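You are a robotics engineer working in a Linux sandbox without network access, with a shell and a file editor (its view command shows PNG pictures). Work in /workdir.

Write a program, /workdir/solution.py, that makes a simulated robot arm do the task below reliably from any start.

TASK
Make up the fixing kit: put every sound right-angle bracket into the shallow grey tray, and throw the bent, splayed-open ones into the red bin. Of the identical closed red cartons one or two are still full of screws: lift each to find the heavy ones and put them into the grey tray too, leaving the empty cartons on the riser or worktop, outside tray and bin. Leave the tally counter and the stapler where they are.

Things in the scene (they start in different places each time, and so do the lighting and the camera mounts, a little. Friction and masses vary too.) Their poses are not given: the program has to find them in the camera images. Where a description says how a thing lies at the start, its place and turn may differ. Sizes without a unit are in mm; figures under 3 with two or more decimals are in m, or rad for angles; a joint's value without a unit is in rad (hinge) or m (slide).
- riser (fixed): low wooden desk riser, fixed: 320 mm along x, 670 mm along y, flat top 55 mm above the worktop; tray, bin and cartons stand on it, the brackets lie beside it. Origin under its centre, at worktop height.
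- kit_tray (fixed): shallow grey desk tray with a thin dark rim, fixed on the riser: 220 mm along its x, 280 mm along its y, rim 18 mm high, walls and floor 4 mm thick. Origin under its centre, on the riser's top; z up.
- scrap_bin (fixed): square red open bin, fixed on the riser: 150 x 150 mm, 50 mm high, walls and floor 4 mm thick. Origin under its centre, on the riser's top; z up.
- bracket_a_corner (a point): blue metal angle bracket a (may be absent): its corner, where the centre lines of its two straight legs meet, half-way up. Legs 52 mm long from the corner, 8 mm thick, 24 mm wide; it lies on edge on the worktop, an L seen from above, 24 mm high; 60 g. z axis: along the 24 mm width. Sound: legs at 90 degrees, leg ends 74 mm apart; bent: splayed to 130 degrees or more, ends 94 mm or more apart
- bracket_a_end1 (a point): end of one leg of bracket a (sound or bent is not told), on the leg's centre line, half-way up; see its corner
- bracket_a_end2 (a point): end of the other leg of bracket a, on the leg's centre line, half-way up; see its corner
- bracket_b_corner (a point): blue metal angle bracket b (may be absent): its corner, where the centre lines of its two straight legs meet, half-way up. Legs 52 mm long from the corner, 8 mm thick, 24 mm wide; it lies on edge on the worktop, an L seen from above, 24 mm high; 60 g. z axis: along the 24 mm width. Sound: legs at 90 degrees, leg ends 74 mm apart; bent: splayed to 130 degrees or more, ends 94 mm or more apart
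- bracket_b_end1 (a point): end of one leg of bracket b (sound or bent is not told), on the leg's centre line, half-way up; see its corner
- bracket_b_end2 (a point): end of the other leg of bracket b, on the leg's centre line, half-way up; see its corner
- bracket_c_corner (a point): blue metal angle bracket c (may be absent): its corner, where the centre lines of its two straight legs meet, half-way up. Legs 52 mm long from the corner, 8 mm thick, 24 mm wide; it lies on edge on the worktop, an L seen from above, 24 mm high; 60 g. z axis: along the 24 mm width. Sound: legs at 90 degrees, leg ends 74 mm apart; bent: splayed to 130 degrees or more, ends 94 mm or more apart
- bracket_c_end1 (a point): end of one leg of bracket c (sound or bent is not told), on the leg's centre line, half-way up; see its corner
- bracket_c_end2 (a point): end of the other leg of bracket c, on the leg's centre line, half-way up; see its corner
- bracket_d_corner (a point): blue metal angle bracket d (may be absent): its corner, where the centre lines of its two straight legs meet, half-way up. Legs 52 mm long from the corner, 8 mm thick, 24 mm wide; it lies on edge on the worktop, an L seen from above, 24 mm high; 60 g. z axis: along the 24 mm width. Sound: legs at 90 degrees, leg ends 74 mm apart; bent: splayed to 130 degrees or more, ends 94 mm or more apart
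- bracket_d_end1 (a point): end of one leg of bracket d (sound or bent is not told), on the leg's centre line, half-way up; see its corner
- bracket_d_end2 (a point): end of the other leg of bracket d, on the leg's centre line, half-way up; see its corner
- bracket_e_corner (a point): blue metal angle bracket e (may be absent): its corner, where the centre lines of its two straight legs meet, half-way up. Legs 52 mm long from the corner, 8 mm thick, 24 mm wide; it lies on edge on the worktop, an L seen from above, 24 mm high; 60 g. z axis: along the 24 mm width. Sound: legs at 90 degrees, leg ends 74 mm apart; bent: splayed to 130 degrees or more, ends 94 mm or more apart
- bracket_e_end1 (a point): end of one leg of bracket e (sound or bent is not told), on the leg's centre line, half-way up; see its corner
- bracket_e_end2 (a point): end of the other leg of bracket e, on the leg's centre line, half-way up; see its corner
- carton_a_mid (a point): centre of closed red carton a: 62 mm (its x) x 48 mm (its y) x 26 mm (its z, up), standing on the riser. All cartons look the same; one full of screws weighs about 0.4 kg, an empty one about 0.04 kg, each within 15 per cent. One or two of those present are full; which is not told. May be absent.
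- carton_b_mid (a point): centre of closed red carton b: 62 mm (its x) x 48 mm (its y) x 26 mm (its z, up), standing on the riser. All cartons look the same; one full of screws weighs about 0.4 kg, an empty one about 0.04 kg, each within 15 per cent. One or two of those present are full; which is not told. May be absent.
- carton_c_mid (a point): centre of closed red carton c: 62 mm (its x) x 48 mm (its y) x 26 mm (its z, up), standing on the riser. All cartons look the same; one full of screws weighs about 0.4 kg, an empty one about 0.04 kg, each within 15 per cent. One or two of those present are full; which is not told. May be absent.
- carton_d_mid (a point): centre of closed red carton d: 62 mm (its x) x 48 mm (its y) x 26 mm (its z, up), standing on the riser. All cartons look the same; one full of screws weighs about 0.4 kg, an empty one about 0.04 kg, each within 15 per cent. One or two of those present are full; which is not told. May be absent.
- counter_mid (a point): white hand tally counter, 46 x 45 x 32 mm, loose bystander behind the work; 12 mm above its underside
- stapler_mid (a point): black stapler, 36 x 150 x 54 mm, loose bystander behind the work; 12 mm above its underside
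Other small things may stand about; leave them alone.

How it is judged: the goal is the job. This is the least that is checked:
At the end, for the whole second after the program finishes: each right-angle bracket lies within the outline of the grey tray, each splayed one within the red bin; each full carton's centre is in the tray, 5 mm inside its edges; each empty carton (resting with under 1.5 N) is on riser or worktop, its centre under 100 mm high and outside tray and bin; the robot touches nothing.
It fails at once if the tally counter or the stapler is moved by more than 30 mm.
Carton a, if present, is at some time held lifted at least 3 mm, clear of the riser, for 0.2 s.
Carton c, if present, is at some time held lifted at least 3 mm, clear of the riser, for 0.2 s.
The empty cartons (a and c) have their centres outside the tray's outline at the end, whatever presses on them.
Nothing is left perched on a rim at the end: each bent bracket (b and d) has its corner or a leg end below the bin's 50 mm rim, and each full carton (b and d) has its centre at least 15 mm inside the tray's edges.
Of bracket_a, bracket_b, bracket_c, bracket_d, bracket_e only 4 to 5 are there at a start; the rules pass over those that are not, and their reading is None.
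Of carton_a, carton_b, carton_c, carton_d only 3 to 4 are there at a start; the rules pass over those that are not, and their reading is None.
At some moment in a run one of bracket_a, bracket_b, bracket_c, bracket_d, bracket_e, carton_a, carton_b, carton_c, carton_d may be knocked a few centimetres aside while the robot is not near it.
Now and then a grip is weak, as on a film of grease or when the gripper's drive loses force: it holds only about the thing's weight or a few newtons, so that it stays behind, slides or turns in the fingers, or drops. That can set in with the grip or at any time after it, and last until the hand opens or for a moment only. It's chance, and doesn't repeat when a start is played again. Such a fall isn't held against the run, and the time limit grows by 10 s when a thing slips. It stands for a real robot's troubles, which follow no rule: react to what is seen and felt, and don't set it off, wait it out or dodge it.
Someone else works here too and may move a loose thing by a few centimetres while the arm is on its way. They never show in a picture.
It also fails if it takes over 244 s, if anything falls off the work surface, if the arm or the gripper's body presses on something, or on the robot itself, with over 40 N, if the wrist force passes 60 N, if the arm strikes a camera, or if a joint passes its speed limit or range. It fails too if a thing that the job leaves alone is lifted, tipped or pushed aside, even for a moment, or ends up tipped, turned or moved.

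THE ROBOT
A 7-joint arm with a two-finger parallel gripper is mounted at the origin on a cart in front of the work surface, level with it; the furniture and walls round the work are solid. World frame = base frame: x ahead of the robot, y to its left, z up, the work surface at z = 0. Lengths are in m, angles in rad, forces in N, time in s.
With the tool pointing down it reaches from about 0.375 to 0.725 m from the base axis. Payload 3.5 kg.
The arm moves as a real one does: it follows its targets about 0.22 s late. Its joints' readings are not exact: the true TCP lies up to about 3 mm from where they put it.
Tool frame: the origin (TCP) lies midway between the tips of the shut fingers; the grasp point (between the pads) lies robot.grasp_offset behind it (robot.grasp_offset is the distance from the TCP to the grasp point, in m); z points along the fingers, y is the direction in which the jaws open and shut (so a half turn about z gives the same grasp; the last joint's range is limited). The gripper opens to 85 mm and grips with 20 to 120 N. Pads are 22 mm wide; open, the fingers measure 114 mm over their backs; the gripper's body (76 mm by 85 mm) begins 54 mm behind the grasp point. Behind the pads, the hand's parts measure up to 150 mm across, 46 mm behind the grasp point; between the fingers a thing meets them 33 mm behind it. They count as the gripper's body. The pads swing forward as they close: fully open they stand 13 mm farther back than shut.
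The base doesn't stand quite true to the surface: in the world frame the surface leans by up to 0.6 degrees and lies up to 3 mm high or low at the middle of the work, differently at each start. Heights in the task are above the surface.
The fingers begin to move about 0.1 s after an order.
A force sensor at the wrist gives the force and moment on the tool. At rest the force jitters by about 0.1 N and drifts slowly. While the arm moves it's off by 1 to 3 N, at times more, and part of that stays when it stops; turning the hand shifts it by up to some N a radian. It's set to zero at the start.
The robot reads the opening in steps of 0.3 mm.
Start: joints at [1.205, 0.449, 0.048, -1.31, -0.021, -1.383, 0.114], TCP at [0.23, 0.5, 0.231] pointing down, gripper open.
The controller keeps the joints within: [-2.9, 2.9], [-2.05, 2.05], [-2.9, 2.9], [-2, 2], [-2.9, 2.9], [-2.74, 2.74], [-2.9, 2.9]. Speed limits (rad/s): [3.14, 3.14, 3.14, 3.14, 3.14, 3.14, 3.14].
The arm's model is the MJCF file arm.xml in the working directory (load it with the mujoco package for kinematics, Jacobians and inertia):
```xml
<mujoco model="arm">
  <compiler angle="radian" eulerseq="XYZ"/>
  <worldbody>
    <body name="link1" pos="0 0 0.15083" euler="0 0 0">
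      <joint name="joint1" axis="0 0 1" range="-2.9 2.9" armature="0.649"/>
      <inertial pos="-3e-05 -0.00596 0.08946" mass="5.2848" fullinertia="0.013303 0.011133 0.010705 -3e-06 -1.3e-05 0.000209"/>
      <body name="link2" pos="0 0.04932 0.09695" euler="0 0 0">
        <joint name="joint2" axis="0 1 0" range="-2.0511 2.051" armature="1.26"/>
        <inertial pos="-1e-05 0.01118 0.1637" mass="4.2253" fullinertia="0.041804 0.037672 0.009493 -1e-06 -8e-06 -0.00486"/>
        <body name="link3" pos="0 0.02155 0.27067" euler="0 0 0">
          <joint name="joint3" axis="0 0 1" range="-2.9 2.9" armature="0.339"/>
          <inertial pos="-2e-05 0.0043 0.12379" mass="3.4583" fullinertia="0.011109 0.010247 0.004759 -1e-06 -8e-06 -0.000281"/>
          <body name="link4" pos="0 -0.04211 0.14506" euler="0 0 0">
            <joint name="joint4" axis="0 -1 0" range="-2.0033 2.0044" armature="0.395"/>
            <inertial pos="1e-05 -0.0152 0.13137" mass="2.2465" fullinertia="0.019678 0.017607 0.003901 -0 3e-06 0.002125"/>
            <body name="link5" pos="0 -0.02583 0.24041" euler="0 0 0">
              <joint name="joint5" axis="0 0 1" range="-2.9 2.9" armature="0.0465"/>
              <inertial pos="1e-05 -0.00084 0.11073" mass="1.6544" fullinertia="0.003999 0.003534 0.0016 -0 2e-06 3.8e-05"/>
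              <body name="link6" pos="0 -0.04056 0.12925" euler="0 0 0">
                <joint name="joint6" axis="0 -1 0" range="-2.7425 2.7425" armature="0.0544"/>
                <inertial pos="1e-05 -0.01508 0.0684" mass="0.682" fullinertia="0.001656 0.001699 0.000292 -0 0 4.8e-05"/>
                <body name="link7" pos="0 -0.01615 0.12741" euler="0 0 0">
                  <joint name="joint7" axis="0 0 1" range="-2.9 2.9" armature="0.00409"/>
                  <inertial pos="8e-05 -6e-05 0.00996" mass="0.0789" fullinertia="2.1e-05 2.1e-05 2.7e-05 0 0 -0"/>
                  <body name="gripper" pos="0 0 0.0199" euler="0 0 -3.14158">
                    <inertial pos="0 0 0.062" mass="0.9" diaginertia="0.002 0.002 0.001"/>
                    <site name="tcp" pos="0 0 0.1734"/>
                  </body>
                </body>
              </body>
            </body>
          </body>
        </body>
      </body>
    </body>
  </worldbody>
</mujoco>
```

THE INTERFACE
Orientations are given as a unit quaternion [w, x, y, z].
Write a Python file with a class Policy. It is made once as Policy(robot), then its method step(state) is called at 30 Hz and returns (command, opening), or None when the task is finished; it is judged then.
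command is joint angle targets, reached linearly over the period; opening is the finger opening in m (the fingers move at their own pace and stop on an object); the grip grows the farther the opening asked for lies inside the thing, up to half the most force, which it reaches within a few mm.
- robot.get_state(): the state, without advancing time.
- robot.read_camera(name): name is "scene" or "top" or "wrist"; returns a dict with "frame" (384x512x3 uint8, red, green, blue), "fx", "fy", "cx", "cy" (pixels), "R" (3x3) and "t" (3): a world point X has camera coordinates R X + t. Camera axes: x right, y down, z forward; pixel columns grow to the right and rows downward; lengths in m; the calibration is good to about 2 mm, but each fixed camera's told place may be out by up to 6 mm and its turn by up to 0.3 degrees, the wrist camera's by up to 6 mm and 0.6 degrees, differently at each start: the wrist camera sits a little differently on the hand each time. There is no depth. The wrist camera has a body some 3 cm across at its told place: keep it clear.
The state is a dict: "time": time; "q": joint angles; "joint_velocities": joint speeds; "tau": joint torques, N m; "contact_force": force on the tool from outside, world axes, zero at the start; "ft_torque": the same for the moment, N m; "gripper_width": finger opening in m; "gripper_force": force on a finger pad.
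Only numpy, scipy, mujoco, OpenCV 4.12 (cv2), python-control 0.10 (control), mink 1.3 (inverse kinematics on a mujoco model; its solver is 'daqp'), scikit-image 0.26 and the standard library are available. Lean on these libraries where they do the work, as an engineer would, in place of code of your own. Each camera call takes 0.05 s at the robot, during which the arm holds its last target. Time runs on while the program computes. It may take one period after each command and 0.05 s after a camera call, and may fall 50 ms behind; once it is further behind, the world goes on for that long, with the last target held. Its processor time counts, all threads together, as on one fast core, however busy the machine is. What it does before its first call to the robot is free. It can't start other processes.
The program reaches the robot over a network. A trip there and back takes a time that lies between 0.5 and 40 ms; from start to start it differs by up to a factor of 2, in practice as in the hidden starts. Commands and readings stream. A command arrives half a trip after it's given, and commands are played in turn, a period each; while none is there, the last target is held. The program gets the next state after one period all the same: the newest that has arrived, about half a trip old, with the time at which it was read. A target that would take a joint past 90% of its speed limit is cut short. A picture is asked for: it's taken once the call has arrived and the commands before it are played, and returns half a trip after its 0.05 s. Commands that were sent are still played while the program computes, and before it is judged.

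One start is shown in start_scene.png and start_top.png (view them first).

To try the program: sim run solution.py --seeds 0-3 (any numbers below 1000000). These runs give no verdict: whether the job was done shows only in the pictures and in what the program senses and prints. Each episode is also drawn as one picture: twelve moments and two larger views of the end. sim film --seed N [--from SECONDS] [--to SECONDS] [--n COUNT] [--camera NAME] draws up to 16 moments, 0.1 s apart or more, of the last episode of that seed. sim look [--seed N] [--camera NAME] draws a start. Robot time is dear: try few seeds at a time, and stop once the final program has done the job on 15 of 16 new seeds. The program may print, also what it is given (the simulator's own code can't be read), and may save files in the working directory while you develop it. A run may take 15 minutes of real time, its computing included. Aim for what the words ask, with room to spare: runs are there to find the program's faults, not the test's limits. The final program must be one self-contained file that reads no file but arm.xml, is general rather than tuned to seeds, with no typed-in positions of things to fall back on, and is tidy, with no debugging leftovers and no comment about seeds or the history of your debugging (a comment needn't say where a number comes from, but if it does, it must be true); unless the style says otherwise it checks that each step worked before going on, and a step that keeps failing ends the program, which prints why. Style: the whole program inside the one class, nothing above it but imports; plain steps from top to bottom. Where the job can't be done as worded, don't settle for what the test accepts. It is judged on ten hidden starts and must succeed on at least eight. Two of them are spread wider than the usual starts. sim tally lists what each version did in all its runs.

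View /workdir/start_scene.png

View /workdir/start_top.png

```bash
cd /workdir; ls -la; sim --help; sim run --help; sim look --help; nproc
```

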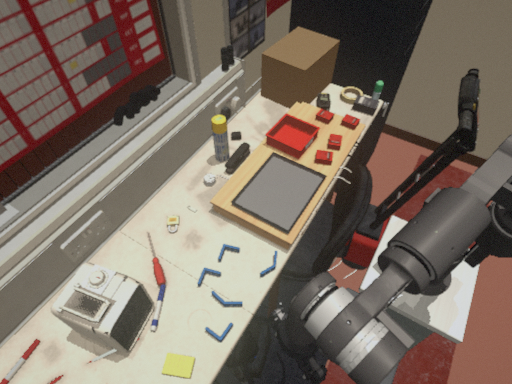

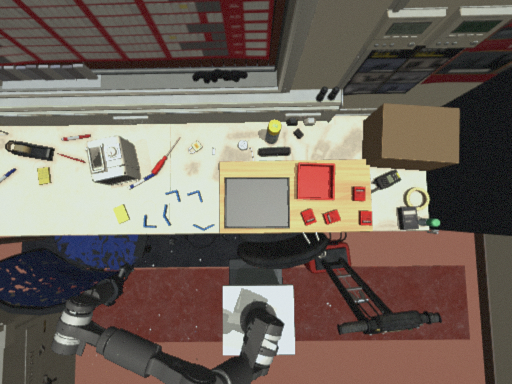

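```text
total 680
drwxr-xr-x  3 agent agent   4096 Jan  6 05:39 .
drwxr-xr-x 23 root  root    4096 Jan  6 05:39 ..
-rw-r--r--  1 agent agent   2422 Jan  1  1970 arm.xml
drwxr-xr-x  2 agent agent   4096 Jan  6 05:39 pics
-rw-r--r--  1 agent agent 340835 Jan  1  1970 start_scene.png
-rw-r--r--  1 agent agent 335491 Jan  1  1970 start_top.png
usage: sim [-h] {run,look,film,tally} ...

positional arguments:
  {run,look,film,tally}

options:
  -h, --help            show this help message and exit
usage: sim run [-h] [--seeds SEEDS] [--film] program

positional arguments:
  program

options:
  -h, --help     show this help message and exit
  --seeds SEEDS
  --film
usage: sim look [-h] [--seed SEED] [--camera CAMERA]

options:
  -h, --help       show this help message and exit
  --seed SEED
  --camera CAMERA
4
```

```bash
cd /workdir; mkdir -p dev; cat > probe.py <<'E'
import numpy as np, pickle, os, time
class Policy:
    def __init__(s, robot):
        s.r=robot
        st=robot.get_state()
        print(st, robot.grasp_offset, [a for a in dir(robot) if not a.startswith('_')])
        d={c:robot.read_camera(c) for c in ('scene','top','wrist')}
        for c in d: print(c,{k:v for k,v in d[c].items() if k!='frame'}, -np.array(d[c]['R']).T@d[c]['t'])
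        d['st']=st
        pickle.dump(d,open('dev/probe_%d.pkl'%len(os.listdir('dev')),'wb'))
    def step(s,st): return None
E
sim run probe.py --seeds 0-1; ls dev pics; sim film --help; sim tally
```

```bash
cd /workdir; for s in 1 2 3 4 5 6; do sim look --seed $s --camera top; done; ls pics
```

```text
seed 0: ran (1.47 s)
  peaks (forces smoothed over 0.04 s; joint_speed as a share of its limit): {'wrist_N': 0.01, 'joint_speed': 0.0}
  printed:
    {'time': 0.0, 'q': array([ 1.20421366,  0.44892866,  0.05051967, -1.31237925, -0.01754577,
           -1.38329403,  0.11448135]), 'joint_velocities': array([-9.03633078e-04, -6.29713022e-04, -9.14309669e-04,  5.32898386e-05,
            6.06857322e-04,  1.34673887e-03,  1.89285469e-04]), 'tau': array([-5.70464877e-02, -4.03788335e+01, -2.26722049e+00,  1.40164749e+01,
           -1.27021115e+00, -8.10691703e-01,  6.72587815e-03]), 'contact_force': array([0., 0., 0.]), 'ft_torque': array([-0.00232771, -0.00150565, -0.00350125]), 'gripper_force': 0.0, 'gripper_width': 0.08553999999999999} 0.0187 ['PlanningError', 'get_state', 'grasp_offset', 'read_camera']
    scene {'fx': 341.98499304086, 'fy': 341.98499304086, 'cx': 253.0680083318366, 'cy': 191.20161325758932, 'R': array([[-0.87328023, -0.48686036, -0.0186715 ],
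           [-0.36511095,  0.67931185, -0.63657631],
           [ 0.32260754, -0.54909234, -0.77098766]]), 't': array([0.51791339, 0.23111681, 1.05720433])} [0.19560472 0.67565391 0.9718852 ]
    top {'fx': 304.66958243469566, 'fy': 304.66958243469566, 'cx': 246.41839129507684, 'cy': 188.69011104704094, 'R': array([[ 0.00266932, -0.99998922, -0.00379976],
           [-0.99551386, -0.00229795, -0.09458796],
           [ 0.09457821,  0.0040352 , -0.99550926]]), 't': array([0.06146963, 0.6113434 , 1.33001297])} [0.4826465  0.05750693 1.38209952]
    wrist {'fx': 411.2930639158866, 'fy': 411.2930639158866, 'cx': 255.3958415527878, 'cy': 195.84416138998802, 'R': array([[ 0.90794781, -0.41907143, -0.00314748],
           [-0.39659022, -0.86161962,  0.31674568],
           [-0.135451  , -0.28634029, -0.94850528]]), 't': array([-0.00589842,  0.47858063,  0.55180289])} [0.26989811 0.567886   0.37178104]
seed 1: ran (1.47 s)
  peaks (forces smoothed over 0.04 s; joint_speed as a share of its limit): {'wrist_N': 0.17, 'joint_speed': 0.0}
  printed:
    {'time': 0.0, 'q': array([ 1.20746255,  0.45129448,  0.05049741, -1.31238074, -0.02104787,
           -1.38258808,  0.11442858]), 'joint_velocities': array([ 0.0002762 , -0.0001867 ,  0.00148565,  0.00046586,  0.0002511 ,
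            0.00119595,  0.00035829]), 'tau': array([-3.32634687e-01, -3.24488745e+01, -2.12317200e+00,  1.40041503e+01,
           -1.61926235e+00, -1.18633364e-01,  7.01066045e-03]), 'contact_force': array([0., 0., 0.]), 'ft_torque': array([ 0.00345506, -0.00790503,  0.00233878]), 'gripper_force': 0.0, 'gripper_width': 0.08553999999999999} 0.0187 ['PlanningError', 'get_state', 'grasp_offset', 'read_camera']
    scene {'fx': 341.98499304086, 'fy': 341.98499304086, 'cx': 253.0680083318366, 'cy': 191.20161325758932, 'R': array([[-0.84437091, -0.53574867,  0.00333701],
           [-0.41478349,  0.6497551 , -0.63700312],
           [ 0.33910533, -0.53925104, -0.770854  ]]), 't': array([0.55722258, 0.25479776, 1.05144752])} [0.21963698 0.69996928 0.97096004]
    top {'fx': 304.66958243469566, 'fy': 304.66958243469566, 'cx': 246.41839129507684, 'cy': 188.69011104704094, 'R': array([[-0.01922709, -0.99979744,  0.00595016],
           [-0.99789408,  0.01882106, -0.06207386],
           [ 0.0619493 , -0.00713113, -0.99805382]]), 't': array([0.05655559, 0.5768802 , 1.34274882])} [0.49357039 0.05526196 1.37560826]
    wrist {'fx': 411.2930639158866, 'fy': 411.2930639158866, 'cx': 255.3958415527878, 'cy': 195.84416138998802, 'R': array([[ 9.09562813e-01, -4.15566214e-01,  4.58824027e-04],
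           [-3.94133403e-01, -8.62301096e-01,  3.17955470e-01],
           [-1.31735906e-01, -2.89381310e-01, -9.48105537e-01]]), 't': array([-0.00820162,  0.47875108,  0.55146575])} [0.26879953 0.56900315 0.37062997]
2 run
dev:
probe_0.pkl
probe_1.pkl

pics:
usage: sim film [-h] [--seed SEED] [--from START] [--to STOP] [--n N]
                [--camera CAMERA]

options:
  -h, --help       show this help message and exit
  --seed SEED
  --from START
  --to STOP
  --n N
  --camera CAMERA
version 1, probe.py: 2 runs, on seeds 0-1; peak wrist force 0 N, highest fall 0 mm, largest shift of a thing to be left alone 0 mm
The program as it stands hasn't run.
```

```text
picture: /workdir/pics/look_1.png
picture: /workdir/pics/look_2.png
picture: /workdir/pics/look_3.png
picture: /workdir/pics/look_4.png
picture: /workdir/pics/look_5.png
picture: /workdir/pics/look_6.png
look_1.png
look_2.png
look_3.png
look_4.png
look_5.png
look_6.png
```

```bash
cd /workdir; python -c "
import cv2,numpy as np,pickle
ims=[cv2.resize(cv2.imread(f'pics/look_{s}.png')[90:260,60:460],None,fx=2.4,fy=2.4,interpolation=cv2.INTER_CUBIC) for s in range(1,7)]
cv2.imwrite('dev/m.png',np.vstack([np.hstack(ims[i:i+2]) for i in (0,2,4)]))
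d=[pickle.load(open(f'dev/probe_{i}.pkl','rb')) for i in (0,1)]
cv2.imwrite('dev/w.png',np.vstack([np.hstack([x[c]['frame'][...,::-1] for c in ('scene','top','wrist')]) for x in d]))
"
```

View /workdir/dev/m.png

View /workdir/dev/w.png

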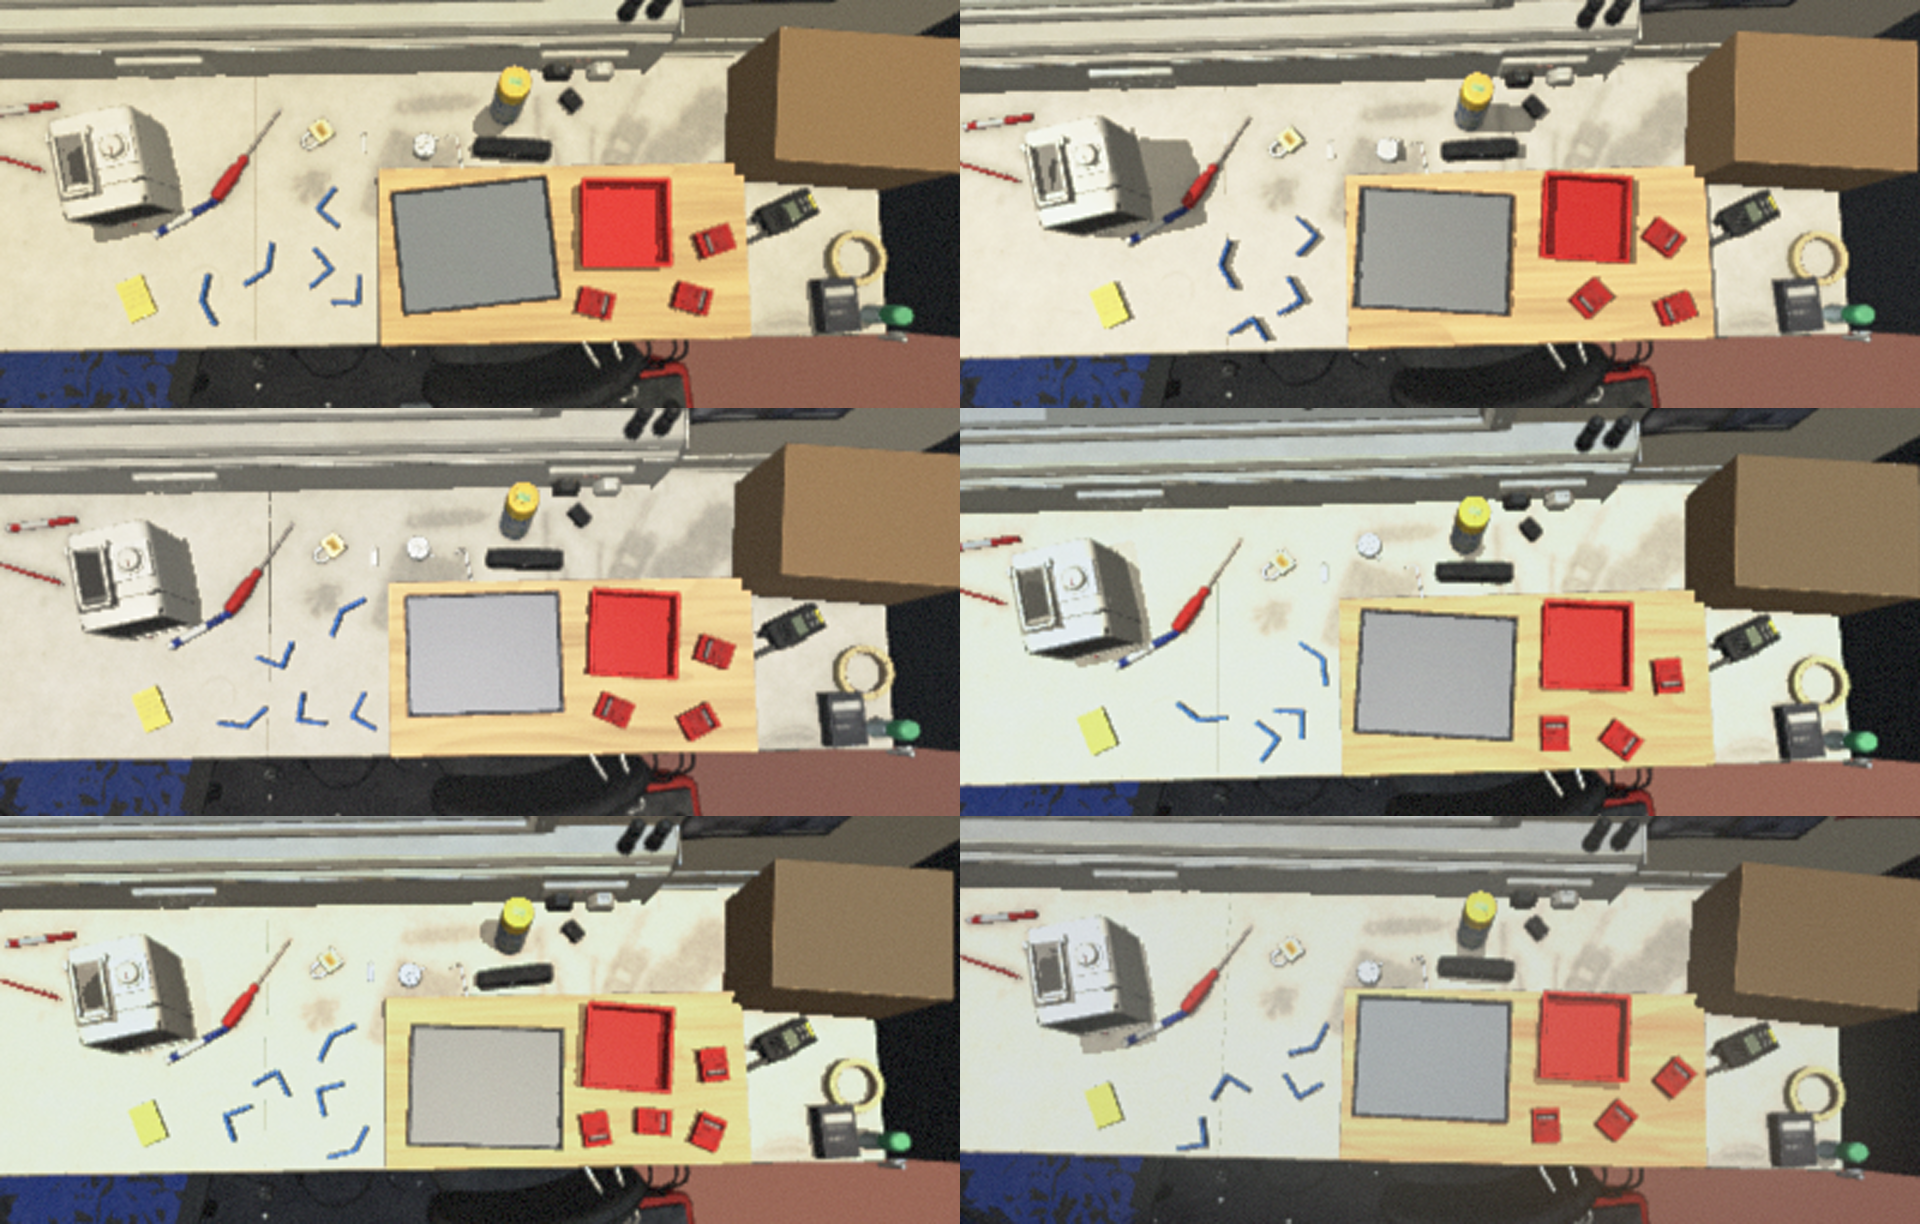

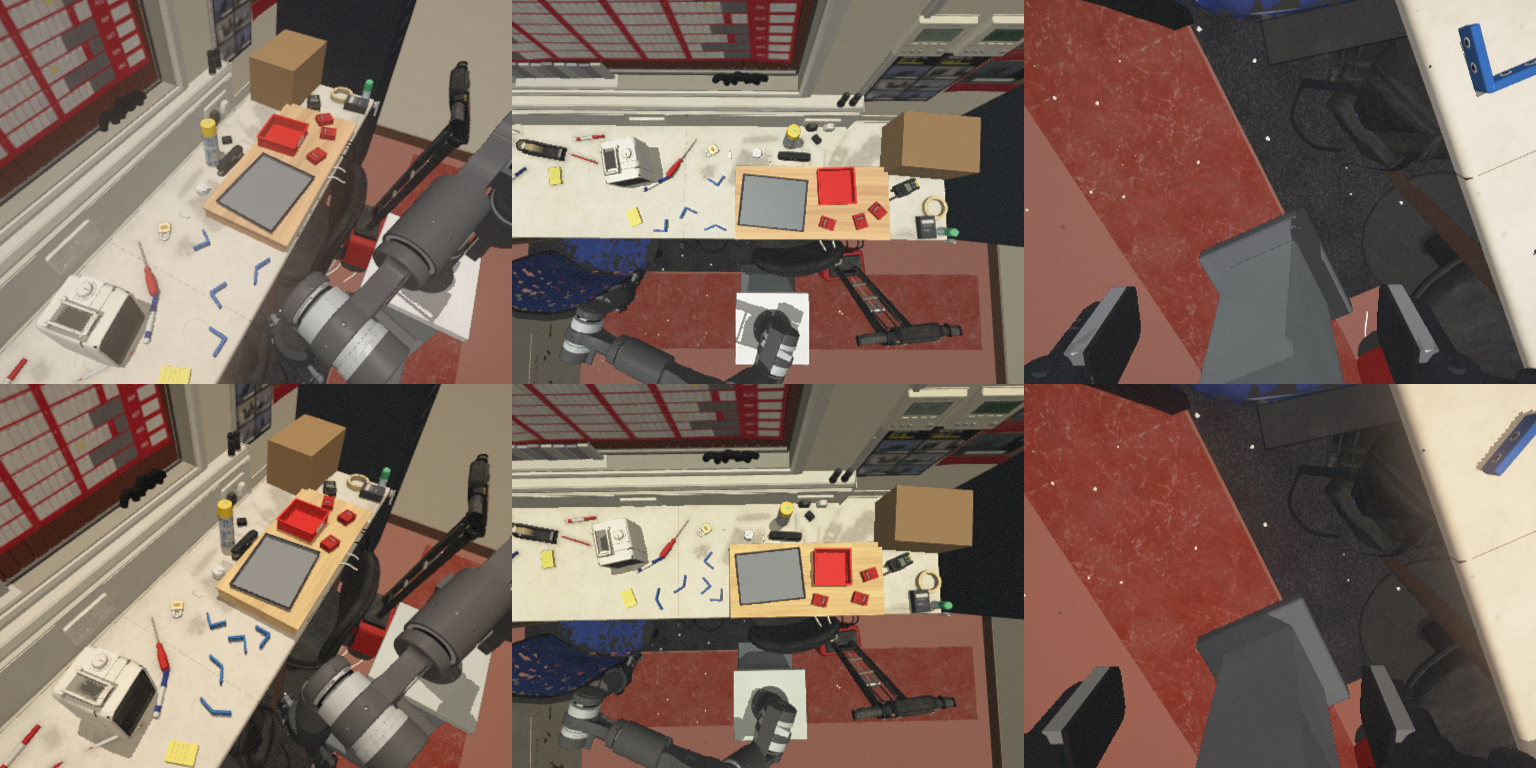

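```bash
cd /workdir; cat > dev/geo.py <<'E'
import cv2,numpy as np,pickle,mujoco
np.set_printoptions(precision=4,suppress=True)
m=mujoco.MjModel.from_xml_path('arm.xml');D=mujoco.MjData(m)
out=[]
for i in (0,1):
    d=pickle.load(open(f'dev/probe_{i}.pkl','rb'))
    D.qpos[:]=d['st']['q'];mujoco.mj_kinematics(m,D)
    p=D.site_xpos[0];R=D.site_xmat[0].reshape(3,3)
    print(p,R,D.xpos)
    w=d['wrist'];print('cam in tool',R.T@(-w['R'].T@w['t']-p),R.T@w['R'].T)
    c=d['top']
    X,Y=np.meshgrid(np.arange(.95,.25,-.001),np.arange(.8,-.8,-.001),indexing='ij')
    P=np.stack([X,Y,0*X+(0.02,0.055)[i]],-1)@c['R'].T+c['t']
    im=cv2.remap(c['frame'][...,::-1].copy(),(P[...,0]/P[...,2]*c['fx']+c['cx']).astype('f'),(P[...,1]/P[...,2]*c['fy']+c['cy']).astype('f'),cv2.INTER_CUBIC)
    for x in np.arange(.3,.95,.1): r=int(round((.95-x)*1000));cv2.line(im,(0,r),(1600,r),(0,160,0),1);cv2.putText(im,'%.1f'%x,(0,r),0,.6,(255,0,255),2)
    for y in np.arange(-.7,.8,.1): r=int(round((.8-y)*1000));cv2.line(im,(r,0),(r,700),(0,160,0),1);cv2.putText(im,'%.1f'%y,(r,20),0,.6,(255,0,255),2)
    out.append(im)
cv2.imwrite('dev/m.png',np.vstack(out))
E
python dev/geo.py
```

View /workdir/dev/m.png

```text
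[0.2283 0.4993 0.2301] [[ 0.4189  0.908  -0.0052]
 [ 0.908  -0.4189 -0.0009]
 [-0.003  -0.0044 -1.    ]] [[ 0.      0.      0.    ]
 [ 0.      0.      0.1508]
 [-0.046   0.0177  0.2478]
 [-0.0241  0.1351  0.4916]
 [ 0.0385  0.1806  0.6214]
 [ 0.1365  0.3967  0.5754]
 [ 0.2146  0.5047  0.5508]
 [ 0.2293  0.4995  0.4234]
 [ 0.2292  0.4995  0.4035]]
cam in tool [ 0.0793  0.0085 -0.142 ] [[-0.0002 -0.9495 -0.3139]
 [ 1.     -0.0006  0.0011]
 [-0.0012 -0.3139  0.9495]]
[0.2278 0.4999 0.2289] [[ 0.4153  0.9097 -0.0026]
 [ 0.9097 -0.4153 -0.0035]
 [-0.0043 -0.0009 -1.    ]] [[ 0.      0.      0.    ]
 [ 0.      0.      0.1508]
 [-0.0461  0.0175  0.2478]
 [-0.0243  0.1355  0.4914]
 [ 0.0382  0.1815  0.621 ]
 [ 0.1355  0.3979  0.5744]
 [ 0.2132  0.5061  0.5497]
 [ 0.2283  0.5006  0.4222]
 [ 0.2282  0.5006  0.4023]]
cam in tool [ 0.0793  0.0085 -0.142 ] [[-0.0003 -0.9494 -0.3139]
 [ 1.     -0.0007  0.0012]
 [-0.0013 -0.3139  0.9494]]
```

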